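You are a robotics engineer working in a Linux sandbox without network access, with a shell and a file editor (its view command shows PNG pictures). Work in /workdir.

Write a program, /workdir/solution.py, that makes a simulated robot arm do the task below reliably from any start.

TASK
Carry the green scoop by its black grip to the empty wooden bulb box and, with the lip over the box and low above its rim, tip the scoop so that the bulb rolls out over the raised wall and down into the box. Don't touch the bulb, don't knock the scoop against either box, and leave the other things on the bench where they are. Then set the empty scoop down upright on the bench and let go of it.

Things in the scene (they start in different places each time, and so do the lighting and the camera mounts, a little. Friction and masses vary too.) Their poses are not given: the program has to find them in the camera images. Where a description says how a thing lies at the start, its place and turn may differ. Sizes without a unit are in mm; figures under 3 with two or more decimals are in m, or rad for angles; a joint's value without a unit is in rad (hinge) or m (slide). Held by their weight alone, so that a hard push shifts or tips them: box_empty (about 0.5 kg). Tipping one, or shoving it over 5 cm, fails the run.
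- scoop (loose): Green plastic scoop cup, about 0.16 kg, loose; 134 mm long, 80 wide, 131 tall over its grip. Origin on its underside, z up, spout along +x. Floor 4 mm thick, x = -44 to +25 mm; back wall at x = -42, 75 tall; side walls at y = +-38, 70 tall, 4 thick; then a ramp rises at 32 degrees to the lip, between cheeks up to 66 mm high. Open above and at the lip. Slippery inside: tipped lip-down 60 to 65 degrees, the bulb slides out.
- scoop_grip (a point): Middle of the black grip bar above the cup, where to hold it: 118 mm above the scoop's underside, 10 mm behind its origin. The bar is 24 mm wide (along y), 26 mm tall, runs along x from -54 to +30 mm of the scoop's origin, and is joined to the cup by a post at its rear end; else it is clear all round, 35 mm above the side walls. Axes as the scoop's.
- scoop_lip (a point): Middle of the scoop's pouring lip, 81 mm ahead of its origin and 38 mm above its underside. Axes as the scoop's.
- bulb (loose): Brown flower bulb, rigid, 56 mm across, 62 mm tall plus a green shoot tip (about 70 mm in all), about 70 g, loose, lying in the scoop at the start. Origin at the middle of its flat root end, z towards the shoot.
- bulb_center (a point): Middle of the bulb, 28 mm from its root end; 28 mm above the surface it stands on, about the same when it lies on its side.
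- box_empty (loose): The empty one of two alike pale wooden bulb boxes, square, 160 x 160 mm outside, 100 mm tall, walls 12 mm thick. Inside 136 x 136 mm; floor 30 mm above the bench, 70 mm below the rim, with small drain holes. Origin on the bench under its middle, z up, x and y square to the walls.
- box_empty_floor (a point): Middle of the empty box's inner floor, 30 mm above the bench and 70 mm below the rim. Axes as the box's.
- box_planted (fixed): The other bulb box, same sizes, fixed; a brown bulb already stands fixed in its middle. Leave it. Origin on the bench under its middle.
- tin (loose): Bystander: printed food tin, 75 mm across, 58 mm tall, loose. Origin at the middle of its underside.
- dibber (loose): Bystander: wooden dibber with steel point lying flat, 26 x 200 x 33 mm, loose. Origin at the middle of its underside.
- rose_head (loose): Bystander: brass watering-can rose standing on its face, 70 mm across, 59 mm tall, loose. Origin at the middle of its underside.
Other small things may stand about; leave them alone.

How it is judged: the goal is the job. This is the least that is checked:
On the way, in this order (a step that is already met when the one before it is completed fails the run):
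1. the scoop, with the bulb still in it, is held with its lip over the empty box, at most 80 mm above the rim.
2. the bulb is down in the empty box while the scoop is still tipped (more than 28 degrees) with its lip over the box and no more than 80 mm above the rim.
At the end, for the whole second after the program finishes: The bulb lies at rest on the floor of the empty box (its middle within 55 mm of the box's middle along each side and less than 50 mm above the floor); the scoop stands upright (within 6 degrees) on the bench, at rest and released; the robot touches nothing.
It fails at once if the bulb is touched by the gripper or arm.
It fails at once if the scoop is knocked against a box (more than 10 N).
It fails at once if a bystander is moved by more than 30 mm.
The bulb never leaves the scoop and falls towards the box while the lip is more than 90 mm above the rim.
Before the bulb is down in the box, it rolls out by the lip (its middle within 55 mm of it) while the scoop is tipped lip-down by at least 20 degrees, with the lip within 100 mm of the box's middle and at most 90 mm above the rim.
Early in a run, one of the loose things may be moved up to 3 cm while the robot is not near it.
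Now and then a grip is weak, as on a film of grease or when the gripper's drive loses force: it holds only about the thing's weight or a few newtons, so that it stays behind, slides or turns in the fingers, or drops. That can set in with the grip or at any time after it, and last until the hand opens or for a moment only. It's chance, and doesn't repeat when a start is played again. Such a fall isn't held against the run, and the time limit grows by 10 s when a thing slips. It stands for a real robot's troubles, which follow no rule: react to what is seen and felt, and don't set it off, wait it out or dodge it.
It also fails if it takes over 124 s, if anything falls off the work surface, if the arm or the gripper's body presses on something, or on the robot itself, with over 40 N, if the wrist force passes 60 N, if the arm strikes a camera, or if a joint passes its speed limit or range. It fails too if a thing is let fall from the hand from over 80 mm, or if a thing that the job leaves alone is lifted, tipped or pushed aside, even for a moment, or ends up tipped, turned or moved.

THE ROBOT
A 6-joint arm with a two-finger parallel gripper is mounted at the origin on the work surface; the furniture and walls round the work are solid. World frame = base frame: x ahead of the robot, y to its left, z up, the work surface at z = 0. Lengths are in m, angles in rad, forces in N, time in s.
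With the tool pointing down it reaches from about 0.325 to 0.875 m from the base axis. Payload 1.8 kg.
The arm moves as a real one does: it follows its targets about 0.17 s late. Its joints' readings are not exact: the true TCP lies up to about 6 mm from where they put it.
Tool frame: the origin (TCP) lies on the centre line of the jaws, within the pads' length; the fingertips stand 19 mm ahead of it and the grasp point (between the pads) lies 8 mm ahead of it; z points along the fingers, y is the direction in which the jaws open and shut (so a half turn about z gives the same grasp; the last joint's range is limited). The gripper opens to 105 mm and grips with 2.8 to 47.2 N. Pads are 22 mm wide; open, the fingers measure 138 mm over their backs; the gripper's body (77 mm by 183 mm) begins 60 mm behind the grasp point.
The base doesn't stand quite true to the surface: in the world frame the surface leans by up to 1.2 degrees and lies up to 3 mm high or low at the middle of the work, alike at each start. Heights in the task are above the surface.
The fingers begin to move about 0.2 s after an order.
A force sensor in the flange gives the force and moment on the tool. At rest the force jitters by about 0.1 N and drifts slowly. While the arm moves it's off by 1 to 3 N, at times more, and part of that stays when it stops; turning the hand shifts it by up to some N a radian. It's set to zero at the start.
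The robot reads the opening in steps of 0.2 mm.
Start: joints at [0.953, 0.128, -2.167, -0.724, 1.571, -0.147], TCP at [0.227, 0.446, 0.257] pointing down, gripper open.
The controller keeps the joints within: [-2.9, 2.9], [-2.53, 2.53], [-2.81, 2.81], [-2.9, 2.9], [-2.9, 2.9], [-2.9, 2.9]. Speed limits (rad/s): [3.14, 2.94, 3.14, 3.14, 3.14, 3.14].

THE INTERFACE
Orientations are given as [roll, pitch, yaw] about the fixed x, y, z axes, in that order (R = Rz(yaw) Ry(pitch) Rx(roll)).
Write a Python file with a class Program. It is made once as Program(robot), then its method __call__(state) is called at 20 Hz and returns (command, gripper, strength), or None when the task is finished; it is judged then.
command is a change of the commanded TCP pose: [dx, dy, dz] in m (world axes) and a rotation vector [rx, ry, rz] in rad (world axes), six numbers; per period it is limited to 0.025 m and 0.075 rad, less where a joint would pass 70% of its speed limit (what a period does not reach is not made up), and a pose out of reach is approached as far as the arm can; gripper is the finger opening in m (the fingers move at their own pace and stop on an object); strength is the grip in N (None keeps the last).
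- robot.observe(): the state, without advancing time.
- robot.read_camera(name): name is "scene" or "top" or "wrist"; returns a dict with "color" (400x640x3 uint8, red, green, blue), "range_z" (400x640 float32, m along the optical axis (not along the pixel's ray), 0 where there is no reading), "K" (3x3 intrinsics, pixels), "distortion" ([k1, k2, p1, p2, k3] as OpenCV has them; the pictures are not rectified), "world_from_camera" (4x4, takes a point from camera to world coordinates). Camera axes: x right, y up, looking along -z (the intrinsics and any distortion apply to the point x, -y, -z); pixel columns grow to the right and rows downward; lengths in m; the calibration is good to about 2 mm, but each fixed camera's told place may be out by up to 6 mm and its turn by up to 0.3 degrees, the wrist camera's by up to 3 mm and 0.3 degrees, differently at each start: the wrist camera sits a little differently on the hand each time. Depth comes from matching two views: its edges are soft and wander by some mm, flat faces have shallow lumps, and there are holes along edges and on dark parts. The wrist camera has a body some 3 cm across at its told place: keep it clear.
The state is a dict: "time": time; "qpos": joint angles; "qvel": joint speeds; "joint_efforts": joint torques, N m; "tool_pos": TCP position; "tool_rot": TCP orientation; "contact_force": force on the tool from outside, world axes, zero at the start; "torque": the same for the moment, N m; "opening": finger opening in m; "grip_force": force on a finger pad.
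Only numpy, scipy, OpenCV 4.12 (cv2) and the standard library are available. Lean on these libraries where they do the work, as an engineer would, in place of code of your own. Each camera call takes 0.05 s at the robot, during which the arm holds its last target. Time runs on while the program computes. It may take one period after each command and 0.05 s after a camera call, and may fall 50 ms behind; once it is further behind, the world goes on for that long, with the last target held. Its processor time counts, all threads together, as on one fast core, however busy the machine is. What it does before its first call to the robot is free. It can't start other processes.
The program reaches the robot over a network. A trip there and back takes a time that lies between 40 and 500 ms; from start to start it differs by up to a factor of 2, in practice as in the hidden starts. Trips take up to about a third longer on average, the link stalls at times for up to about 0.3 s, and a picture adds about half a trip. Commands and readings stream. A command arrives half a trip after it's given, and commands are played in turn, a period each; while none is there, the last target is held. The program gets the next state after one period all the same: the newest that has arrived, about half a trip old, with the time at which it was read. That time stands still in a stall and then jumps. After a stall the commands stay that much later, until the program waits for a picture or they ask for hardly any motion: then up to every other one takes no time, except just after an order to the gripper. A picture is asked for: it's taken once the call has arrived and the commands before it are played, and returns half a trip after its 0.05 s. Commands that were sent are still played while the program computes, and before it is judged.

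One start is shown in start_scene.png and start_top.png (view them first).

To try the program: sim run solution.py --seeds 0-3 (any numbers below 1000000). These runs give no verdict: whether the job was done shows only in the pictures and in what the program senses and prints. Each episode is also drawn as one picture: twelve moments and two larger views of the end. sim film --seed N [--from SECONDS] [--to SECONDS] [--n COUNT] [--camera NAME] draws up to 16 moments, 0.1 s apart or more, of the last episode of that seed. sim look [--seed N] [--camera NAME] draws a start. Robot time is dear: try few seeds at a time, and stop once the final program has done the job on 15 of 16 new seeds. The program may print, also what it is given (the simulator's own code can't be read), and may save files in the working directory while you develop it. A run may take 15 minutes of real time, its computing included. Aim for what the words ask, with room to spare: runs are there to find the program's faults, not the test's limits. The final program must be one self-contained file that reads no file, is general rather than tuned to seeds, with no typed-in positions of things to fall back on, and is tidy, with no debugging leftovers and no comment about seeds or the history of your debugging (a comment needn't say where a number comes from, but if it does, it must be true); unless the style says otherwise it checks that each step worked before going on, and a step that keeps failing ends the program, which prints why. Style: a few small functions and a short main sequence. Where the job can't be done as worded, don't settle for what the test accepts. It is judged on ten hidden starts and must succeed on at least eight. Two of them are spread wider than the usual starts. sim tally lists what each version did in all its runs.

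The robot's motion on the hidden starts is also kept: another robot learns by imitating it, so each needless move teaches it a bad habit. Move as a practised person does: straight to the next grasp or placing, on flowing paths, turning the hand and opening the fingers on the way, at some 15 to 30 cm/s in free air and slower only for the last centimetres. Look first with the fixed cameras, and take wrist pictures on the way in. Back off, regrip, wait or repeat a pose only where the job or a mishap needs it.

View /workdir/start_scene.png

View /workdir/start_top.png

```bash
cd /workdir; ls -la; sim --help; sim run --help; sim look --help; sim film --help; python3 -V; nproc
```

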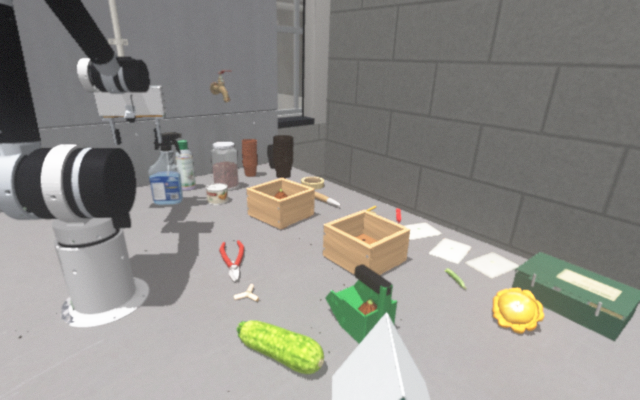

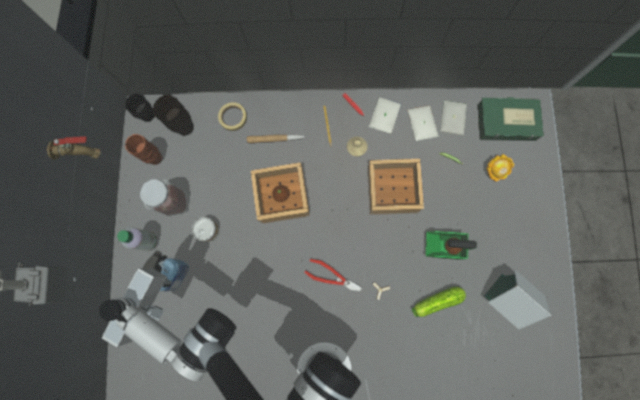

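```text
total 756
drwxr-xr-x  3 agent agent   4096 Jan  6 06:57 .
drwxr-xr-x 23 root  root    4096 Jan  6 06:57 ..
drwxr-xr-x  2 agent agent   4096 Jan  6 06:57 pics
-rw-r--r--  1 agent agent 361421 Jan  1  1970 start_scene.png
-rw-r--r--  1 agent agent 393447 Jan  1  1970 start_top.png
usage: sim [-h] {run,look,film,tally} ...

positional arguments:
  {run,look,film,tally}

options:
  -h, --help            show this help message and exit
usage: sim run [-h] [--seeds SEEDS] [--film] program

positional arguments:
  program

options:
  -h, --help     show this help message and exit
  --seeds SEEDS
  --film
usage: sim look [-h] [--seed SEED] [--camera CAMERA]

options:
  -h, --help       show this help message and exit
  --seed SEED
  --camera CAMERA
usage: sim film [-h] [--seed SEED] [--from START] [--to STOP] [--n N]
                [--camera CAMERA]

options:
  -h, --help       show this help message and exit
  --seed SEED
  --from START
  --to STOP
  --n N
  --camera CAMERA
Python 3.13.15
4
```

```bash
cd /workdir; for s in 0 1 2 3 4 5; do sim look --seed $s --camera top; done; sim look --seed 0 --camera wrist; sim look --seed 1; ls -la pics; python3 -c "import matplotlib; print(matplotlib.__version__)"; pip list 2>/dev/null
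```

```text
picture: /workdir/pics/look_1.png
picture: /workdir/pics/look_2.png
picture: /workdir/pics/look_3.png
picture: /workdir/pics/look_4.png
picture: /workdir/pics/look_5.png
picture: /workdir/pics/look_6.png
picture: /workdir/pics/look_7.png
picture: /workdir/pics/look_8.png
total 3040
drwxr-xr-x 2 agent agent   4096 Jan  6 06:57 .
drwxr-xr-x 3 agent agent   4096 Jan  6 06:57 ..
-rw-r--r-- 1 agent agent 396378 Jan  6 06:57 look_1.png
-rw-r--r-- 1 agent agent 401116 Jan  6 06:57 look_2.png
-rw-r--r-- 1 agent agent 406584 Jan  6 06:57 look_3.png
-rw-r--r-- 1 agent agent 401271 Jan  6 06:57 look_4.png
-rw-r--r-- 1 agent agent 408179 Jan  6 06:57 look_5.png
-rw-r--r-- 1 agent agent 411052 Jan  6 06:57 look_6.png
-rw-r--r-- 1 agent agent 302484 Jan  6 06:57 look_7.png
-rw-r--r-- 1 agent agent 367857 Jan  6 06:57 look_8.png
Traceback (most recent call last):
  File "<string>", line 1, in <module>
    import matplotlib; print(matplotlib.__version__)
    ^^^^^^^^^^^^^^^^^
ModuleNotFoundError: No module named 'matplotlib'
```

```bash
cd /workdir; python3 -c "
import cv2,numpy as np
I=[cv2.imread(f'pics/look_{i}.png') for i in range(1,9)]
print([i.shape for i in I])
cv2.imwrite('m.png',np.vstack([np.hstack(I[i:i+2]) for i in (0,2,4,6)]))"
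```

View /workdir/m.png

```text
[(400, 640, 3), (400, 640, 3), (400, 640, 3), (400, 640, 3), (400, 640, 3), (400, 640, 3), (400, 640, 3), (400, 640, 3)]
```

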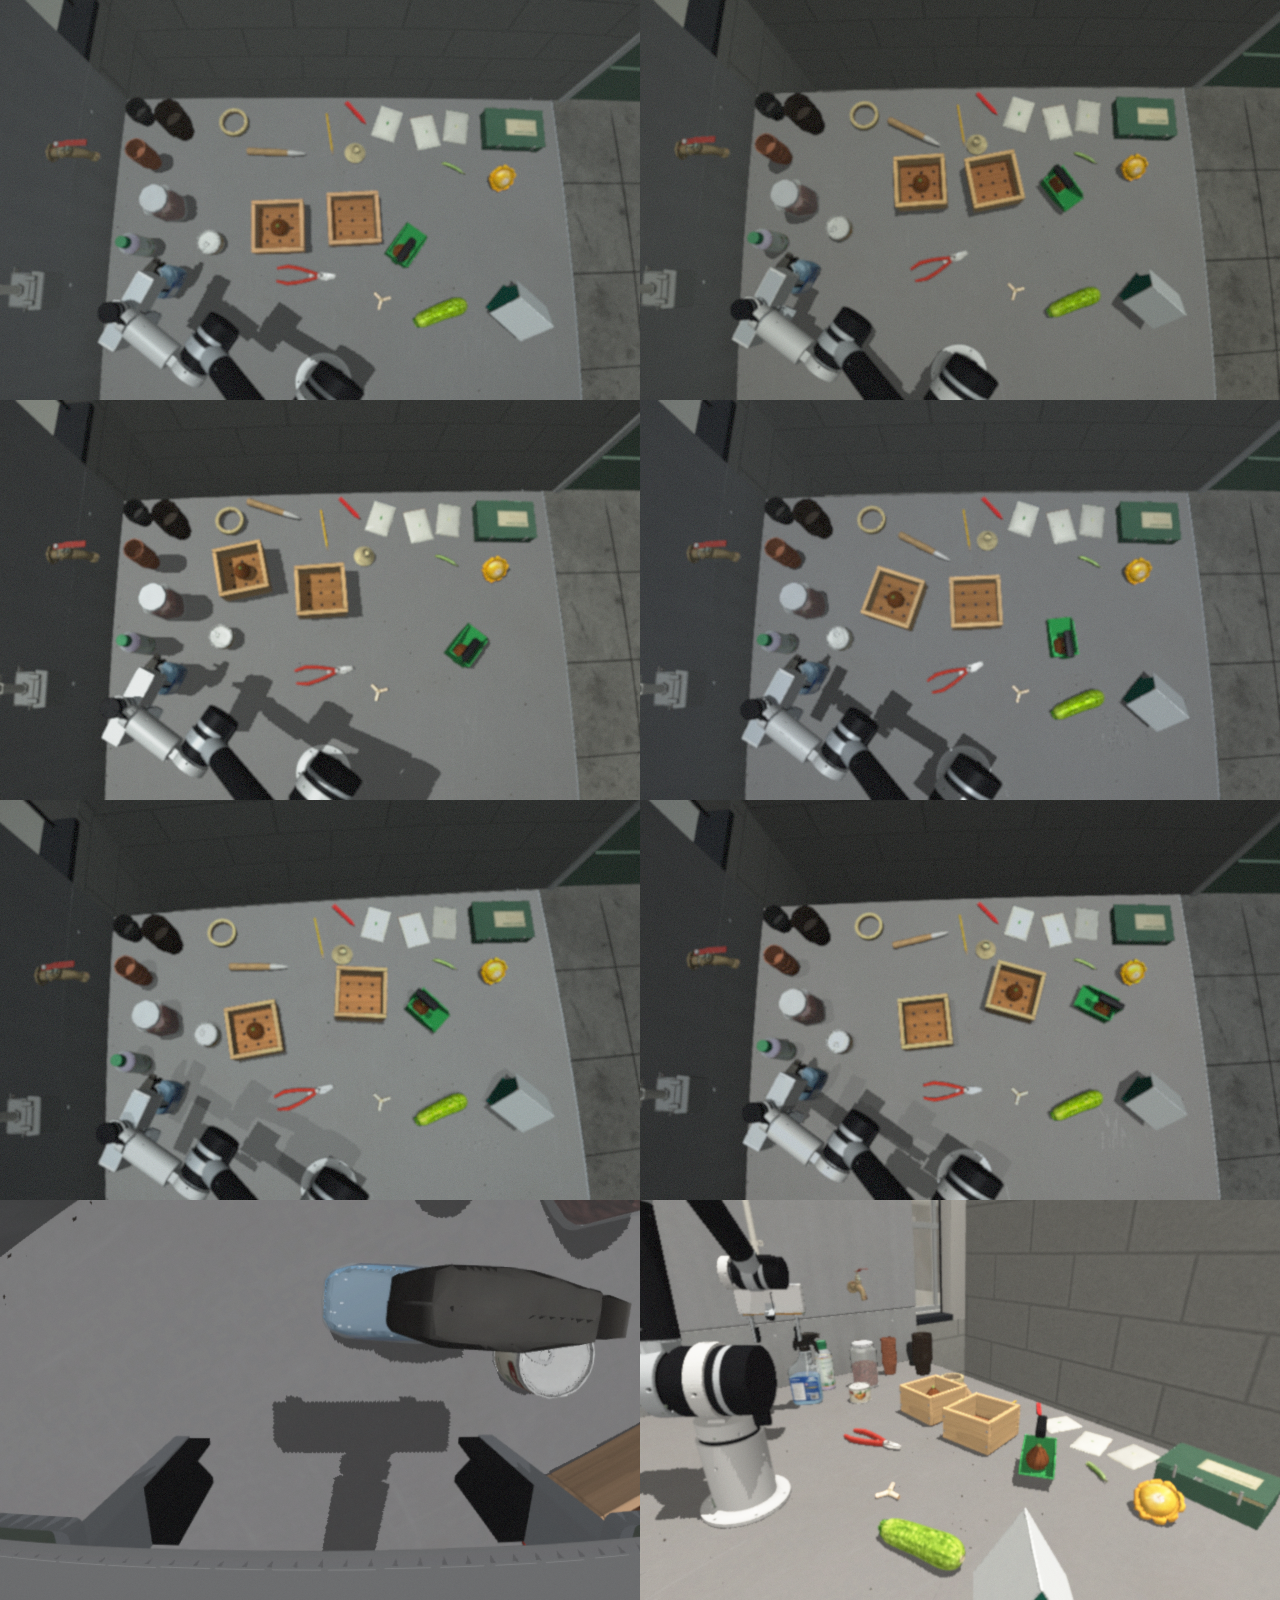

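```bash
cd /workdir; mkdir -p data; cat > probe.py <<'E'
import pickle, os, numpy as np
class Program:
    def __init__(s, robot):
        s.r=robot
        st=robot.observe()
        d={n:robot.read_camera(n) for n in ("top","scene","wrist")}
        d['state']=st
        n=len(os.listdir('/workdir/data'))
        import time
        pickle.dump(d,open(f'/workdir/data/s{n}.pkl','wb'))
        print(n,st, robot.observe()['time'])
        for k in ("top","scene","wrist"): print(k,{a:d[k][a] for a in d[k] if a not in('color','range_z')})
    def __call__(s,st): return None
E
sim run probe.py --seeds 0; for s in 1 2 3 4 5 6 7; do sim run probe.py --seeds $s | tail -1; done; ls data
```

```text
seed 0: ran (2.42 s)
  peaks (forces smoothed over 0.04 s; joint_speed as a share of its limit): {'wrist_N': 0.02, 'joint_speed': 0.0}
  printed:
    0 {'time': 0.0, 'qpos': array([ 0.95328059,  0.12879487, -2.16786706, -0.72373597,  1.57079858,
           -0.14673895]), 'qvel': array([ 1.85769371e-03, -9.30144484e-04, -4.22456731e-03, -1.74259127e-03,
           -2.89796354e-03, -9.36655196e-05]), 'joint_efforts': array([ 1.65595151e-01, -2.52985169e+01,  1.92829759e+01, -3.33875252e+00,
           -7.28585295e-03,  1.99100930e-02]), 'tool_pos': array([0.2264913 , 0.44517804, 0.25659871]), 'tool_rot': array([-3.14127905e+00,  2.10641286e-03,  1.10001986e+00]), 'contact_force': array([0., 0., 0.]), 'torque': array([-6.93017145e-05, -9.75097264e-04,  5.89846476e-04]), 'grip_force': 0.0, 'opening': 0.105324} 1.0167
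    top {'K': array([[424.26399956,   0.        , 326.91558506],
           [  0.        , 424.26399956, 194.17325753],
           [  0.        ,   0.        ,   1.        ]]), 'distortion': array([-0.09537258,  0.        ,  0.        ,  0.        ,  0.        ]), 'world_from_camera': array([[-0.00427968,  0.9757474 , -0.21885769,  0.28412246],
           [-0.99998641, -0.00352419,  0.00384221, -0.00670787],
           [ 0.00297773,  0.21887116,  0.97574922,  1.37984467],
           [ 0.        ,  0.        ,  0.        ,  1.        ]])}
    scene {'K': array([[356.52701476,   0.        , 314.45110797],
           [  0.        , 356.52701476, 199.63308459],
           [  0.        ,   0.        ,   1.        ]]), 'distortion': array([0.01121481, 0.        , 0.        , 0.        , 0.        ]), 'world_from_camera': array([[ 0.76527466,  0.25886897, -0.58935689, -0.08265441],
           [-0.64326698,  0.27382279, -0.71500257, -0.80578825],
           [-0.02371263,  0.92628718,  0.3760715 ,  0.49890142],
           [ 0.        ,  0.        ,  0.        ,  1.        ]])}
    wrist {'K': array([[386.95734263,   0.        , 319.53782668],
           [  0.        , 386.95734263, 193.8452235 ],
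           [  0.        ,   0.        ,   1.        ]]), 'distortion': array([-0.09709247,  0.        ,  0.        ,  0.        ,  0.        ]), 'world_from_camera': array([[ 8.91226386e-01,  4.39639053e-01,  1.11503508e-01,
             2.51704771e-01],
           [-4.53558256e-01,  8.64232510e-01,  2.17685731e-01,
             5.06042908e-01],
           [-6.61807734e-04, -2.44580604e-01,  9.69628738e-01,
             3.91277367e-01],
           [ 0.00000000e+00,  0.00000000e+00,  0.00000000e+00,
             1.00000000e+00]])}
1 run
1 run
1 run
1 run
1 run
1 run
1 run
1 run
s0.pkl
s1.pkl
s2.pkl
s3.pkl
s4.pkl
s5.pkl
s6.pkl
s7.pkl
```

```bash
cd /workdir; cat > lib.py <<'E'
import pickle,cv2,numpy as np
def cloud(c):
    h,w=c['range_z'].shape
    uv=np.stack(np.meshgrid(np.arange(w),np.arange(h)),-1).reshape(-1,1,2).astype(np.float32)
    n=cv2.undistortPoints(uv,c['K'],c['distortion']).reshape(h,w,2)
    z=c['range_z']
    p=np.dstack([n[...,0]*z,-n[...,1]*z,-z])
    T=c['world_from_camera']
    P=p@T[:3,:3].T+T[:3,3]
    P[z<=0]=np.nan
    return P
def hcol(z,lo=-.01,hi=.16):
    a=np.clip((np.nan_to_num(z,nan=lo)-lo)/(hi-lo),0,1)
    im=cv2.applyColorMap((a*255).astype(np.uint8),cv2.COLORMAP_TURBO); im[np.isnan(z)]=0
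    return im
E
python3 -c "
from lib import *
rows=[]
for s in (0,5):
  d=pickle.load(open(f'data/s{s}.pkl','rb'))
  c=d['top'];P=cloud(c)
  sl=np.s_[120:300,220:520]
  rows.append(cv2.resize(np.hstack([c['color'][sl][...,::-1],hcol(P[...,2])[sl]]),None,fx=2.6,fy=2.6,interpolation=cv2.INTER_NEAREST))
c=d['scene'];P=cloud(c);sl=np.s_[150:330,220:520]
rows.append(cv2.resize(np.hstack([c['color'][sl][...,::-1],hcol(P[...,2])[sl]]),None,fx=2.6,fy=2.6,interpolation=cv2.INTER_NEAREST))
cv2.imwrite('m.png',np.vstack(rows))
# height map
P=np.vstack([cloud(d[k]).reshape(-1,3) for k in ('top','scene','wrist')]);P=P[np.isfinite(P[:,0])]
H=np.full((700,900),np.nan);i=((1.1-P[:,0])/.002).astype(int);j=((.9-P[:,1])/.002).astype(int);ok=(i>=0)&(i<700)&(j>=0)&(j<900)
o=np.argsort(P[ok,2]);H[i[ok][o],j[ok][o]]=P[ok,2][o]
H=cv2.dilate(np.nan_to_num(H,nan=-1),np.ones((3,3)));H[H<-.5]=np.nan
im=hcol(H,0,.35)
for k in range(-8,9): cv2.putText(im,str(k),(int((.9-k*.1)/.002),690),0,.5,(255,255,255))
for k in range(-2,11): cv2.putText(im,str(k),(2,int((1.1-k*.1)/.002)),0,.5,(255,255,255))
cv2.imwrite('m2.png',im)
"
```

View /workdir/m.png

View /workdir/m2.png

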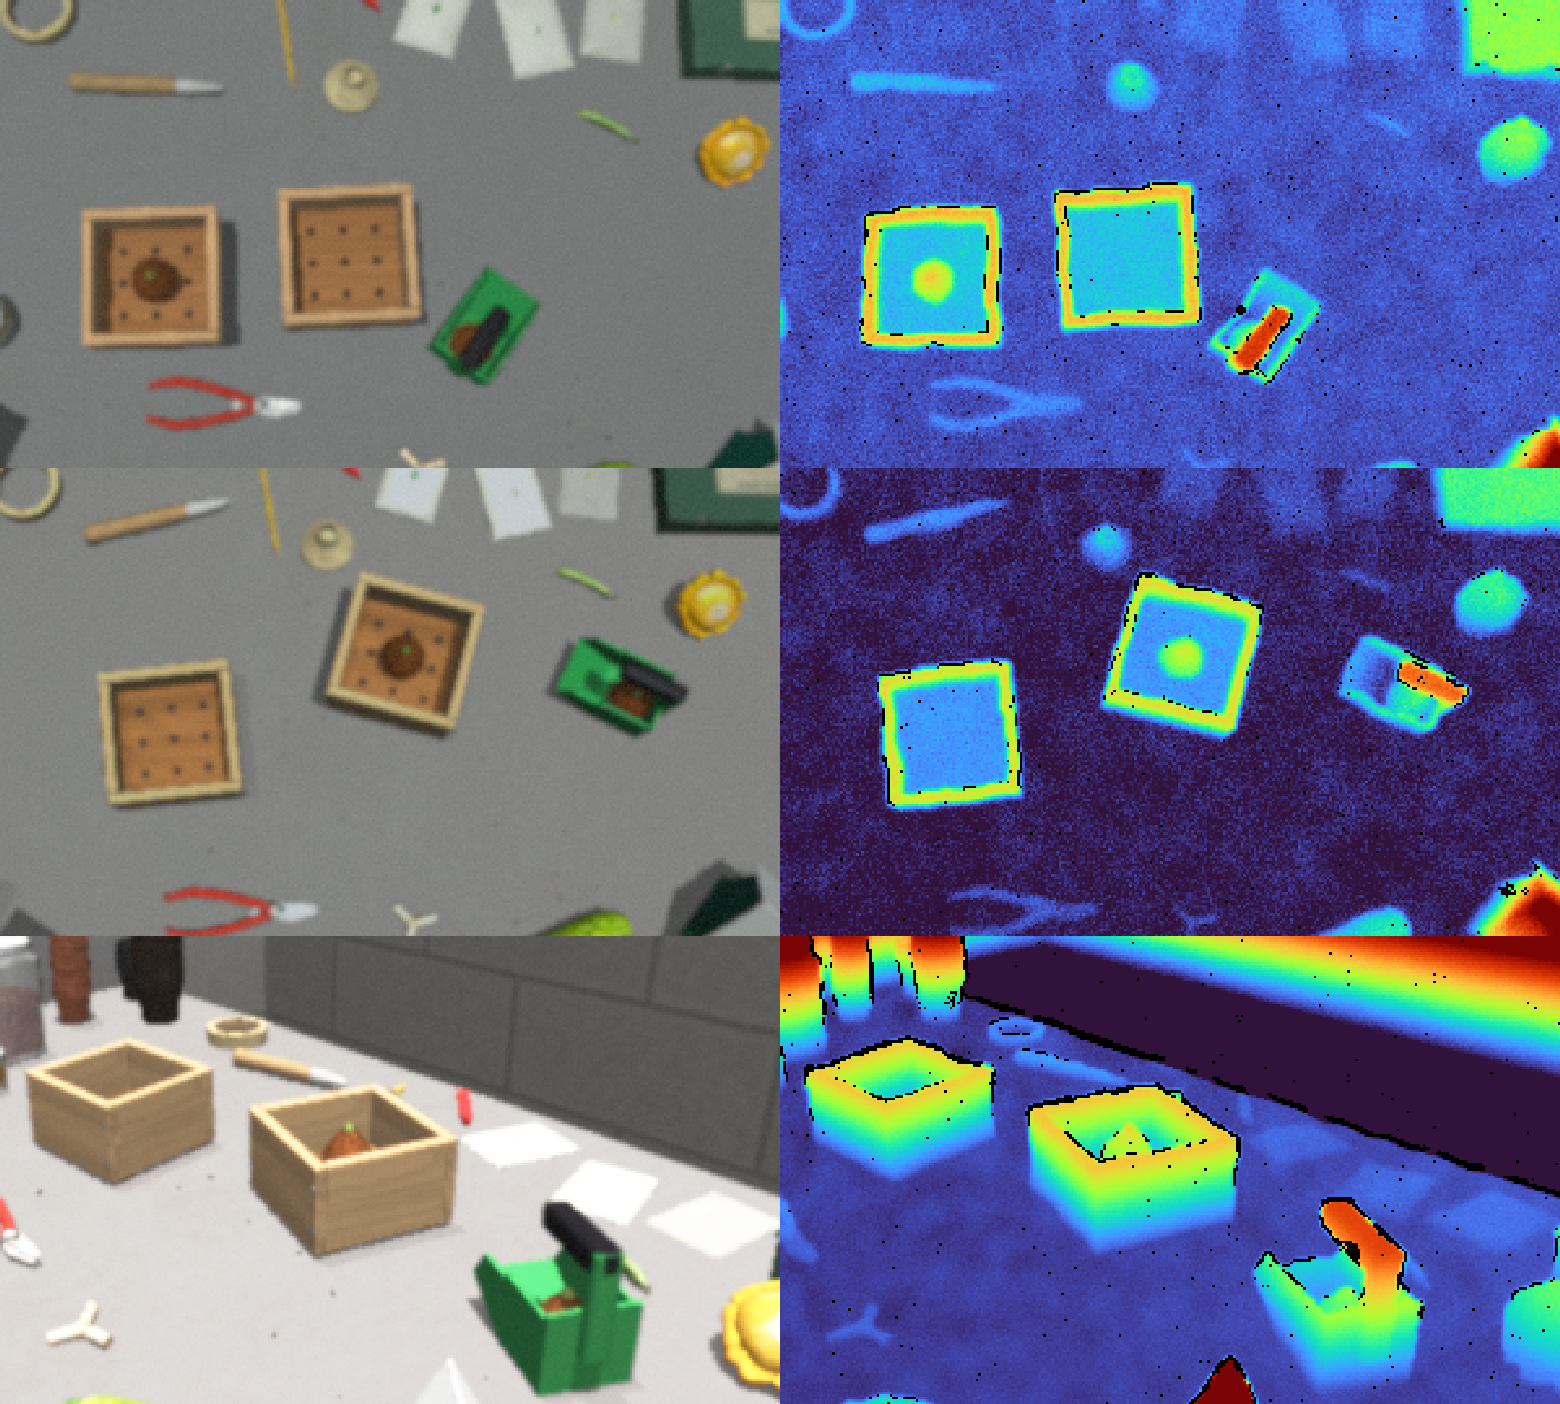

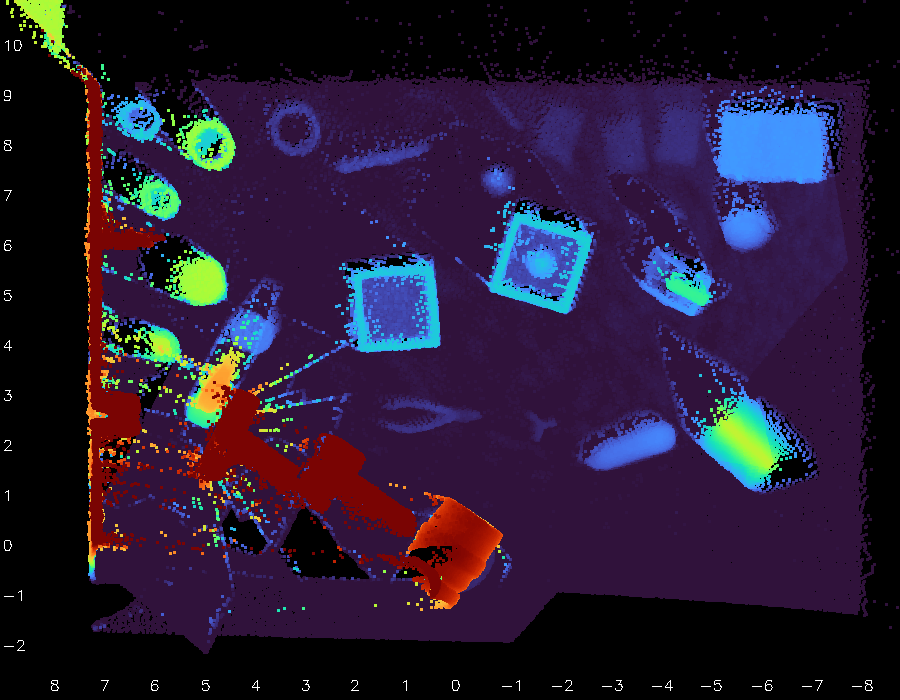

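```bash
cd /workdir; python3 -c "
from lib import *
for s in range(8):
  d=pickle.load(open(f'data/s{s}.pkl','rb'))
  for k in ('top','scene'):
    c=d[k];P=cloud(c);hsv=cv2.cvtColor(c['color'],cv2.COLOR_RGB2HSV)
    m=(abs(P[...,2])<.025)&(P[...,0]>.2)&(P[...,0]<.8)&(abs(P[...,1])<.6)
    Q=P[m]
    for t in (.02,.008,.005,.004):
      A=np.c_[Q[:,:2]-[.5,0],np.ones(len(Q))]
      if t==.02: w=np.ones(len(Q),bool)
      pl=np.linalg.lstsq(A[w],Q[w,2],rcond=None)[0]; w=abs(A@pl-Q[:,2])<t
    h=P[...,2]-((P[...,0]-.5)*pl[0]+P[...,1]*pl[1]+pl[2])
    reg=(P[...,0]>.3)&(P[...,0]<.7)&(P[...,1]<0)&(P[...,1]>-.55)
    g=(hsv[...,0]>55)&(hsv[...,0]<80)&(hsv[...,1]>120)&reg&(h>.005)
    b=reg&(h>.12)&(h<.14)&(hsv[...,2]<70)
    print(s,k,pl.round(4),np.std((A@pl-Q[:,2])[w]).round(4),g.sum(),np.percentile(hsv[g],[5,50,95],axis=0).T.tolist(),np.median(P[g],0).round(3),b.sum(),np.median(P[b],0).round(3),np.median(hsv[b],0), np.linalg.svd(P[b,:2]-P[b,:2].mean(0))[2][0].round(2))
"
```

```text
0 top [ 0.005  -0.0015  0.0054] 0.0021 602 [[66.0, 68.0, 70.0], [131.05, 167.0, 182.0], [81.0, 120.0, 136.0]] [ 0.432 -0.271  0.038] 159 [ 0.395 -0.239  0.135] [100.  28.  43.] [-0.77  0.63]
0 scene [0.0048 0.0031 0.0071] 0.0015 110 [[65.0, 66.0, 67.0], [121.0, 129.0, 136.0], [138.45, 171.0, 197.55]] [ 0.437 -0.286  0.054] 200 [ 0.388 -0.256  0.132] [13. 27. 62.] [-0.78  0.62]
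1 top [0.0061 0.0014 0.003 ] 0.0021 639 [[63.0, 68.0, 70.0], [130.0, 169.0, 189.10000000000002], [57.0, 102.0, 126.0]] [ 0.546 -0.346  0.035] 148 [ 0.582 -0.32   0.131] [90.  27.5 37. ] [-0.82 -0.58]
1 scene [0.0097 0.0027 0.0018] 0.0014 689 [[64.0, 66.0, 67.0], [129.0, 151.0, 158.0], [100.0, 121.0, 177.0]] [ 0.599 -0.33   0.048] 125 [ 0.577 -0.342  0.131] [100.  13.  40.] [-0.82 -0.57]
2 top [0.009  0.0001 0.0037] 0.0021 624 [[66.0, 68.0, 70.0], [129.15, 166.0, 184.0], [55.150000000000006, 104.0, 149.0]] [ 0.399 -0.475  0.046] 157 [ 0.363 -0.448  0.132] [90. 30. 38.] [-0.77  0.64]
2 scene [0.0098 0.0042 0.0025] 0.0014 2966 [[66.0, 67.0, 68.0], [140.0, 149.0, 155.0], [109.0, 123.0, 166.0]] [ 0.369 -0.472  0.043] 376 [ 0.352 -0.453  0.129] [120.  15.  43.] [ 0.75 -0.66]
3 top [ 0.0046 -0.0058  0.0044] 0.0021 585 [[67.0, 69.0, 70.0], [129.0, 168.0, 184.0], [67.0, 138.0, 150.0]] [ 0.445 -0.319  0.039] 140 [ 0.395 -0.328  0.135] [105.  26.  57.] [-1.   -0.09]
3 scene [ 0.0109 -0.0042 -0.0021] 0.0015 1964 [[67.0, 68.0, 69.0], [140.0, 151.5, 158.0], [102.0, 109.0, 218.0]] [ 0.375 -0.337  0.043] 215 [ 0.388 -0.327  0.128] [124.  23.  48.] [-1.   -0.08]
4 top [ 0.004  -0.0017 -0.0007] 0.0021 588 [[66.0, 69.0, 71.0], [128.35, 171.0, 189.64999999999998], [55.0, 119.5, 142.0]] [ 0.495 -0.363  0.033] 158 [ 0.529 -0.33   0.127] [100.  28.  44.] [-0.68 -0.73]
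4 scene [ 0.0064 -0.0018  0.0043] 0.0014 290 [[65.0, 66.0, 67.0], [122.0, 134.0, 141.0], [135.45, 180.5, 205.55]] [ 0.499 -0.367  0.036] 162 [ 0.517 -0.346  0.135] [15. 16. 64.] [-0.74 -0.67]
5 top [ 0.0054 -0.0017 -0.007 ] 0.0021 597 [[66.0, 69.0, 71.0], [130.0, 171.0, 191.0], [48.0, 109.0, 154.0]] [ 0.542 -0.438  0.027] 138 [ 0.516 -0.472  0.121] [106.  21.  49.] [-0.46 -0.89]
5 scene [ 0.0062 -0.0021  0.0008] 0.0014 2223 [[67.0, 68.0, 69.0], [138.10000000000002, 153.0, 162.0], [80.0, 122.0, 245.0]] [ 0.499 -0.488  0.046] 247 [ 0.513 -0.477  0.131] [132.  20.  51.] [-0.44 -0.9 ]
6 top [ 0.0087 -0.0051  0.0034] 0.0021 437 [[67.0, 68.0, 70.0], [123.8, 147.0, 160.0], [87.0, 118.0, 125.19999999999999]] [ 0.422 -0.317  0.03 ] 140 [ 0.439 -0.366  0.135] [95.5 20.  52. ] [ 0.2  -0.98]
6 scene [ 0.0092 -0.0004  0.006 ] 0.0014 1712 [[66.0, 67.0, 68.0], [121.0, 125.0, 140.0], [131.0, 135.0, 210.0]] [ 0.406 -0.352  0.049] 222 [ 0.429 -0.369  0.133] [23.   8.5 63. ] [ 0.24 -0.97]
7 top [ 0.0115 -0.0003  0.0037] 0.0021 618 [[67.0, 69.0, 72.0], [130.0, 173.0, 194.0], [52.85, 111.0, 130.0]] [ 0.618 -0.243  0.037] 141 [ 0.629 -0.284  0.135] [105.  32.  40.] [-0.46  0.89]
7 scene [0.0068 0.0007 0.0026] 0.0015 118 [[65.0, 66.0, 67.0], [121.0, 129.0, 140.14999999999998], [118.85, 159.0, 224.59999999999997]] [ 0.599 -0.27   0.063] 90 [ 0.615 -0.29   0.128] [20. 19. 58.] [ 0.43 -0.9 ]
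```

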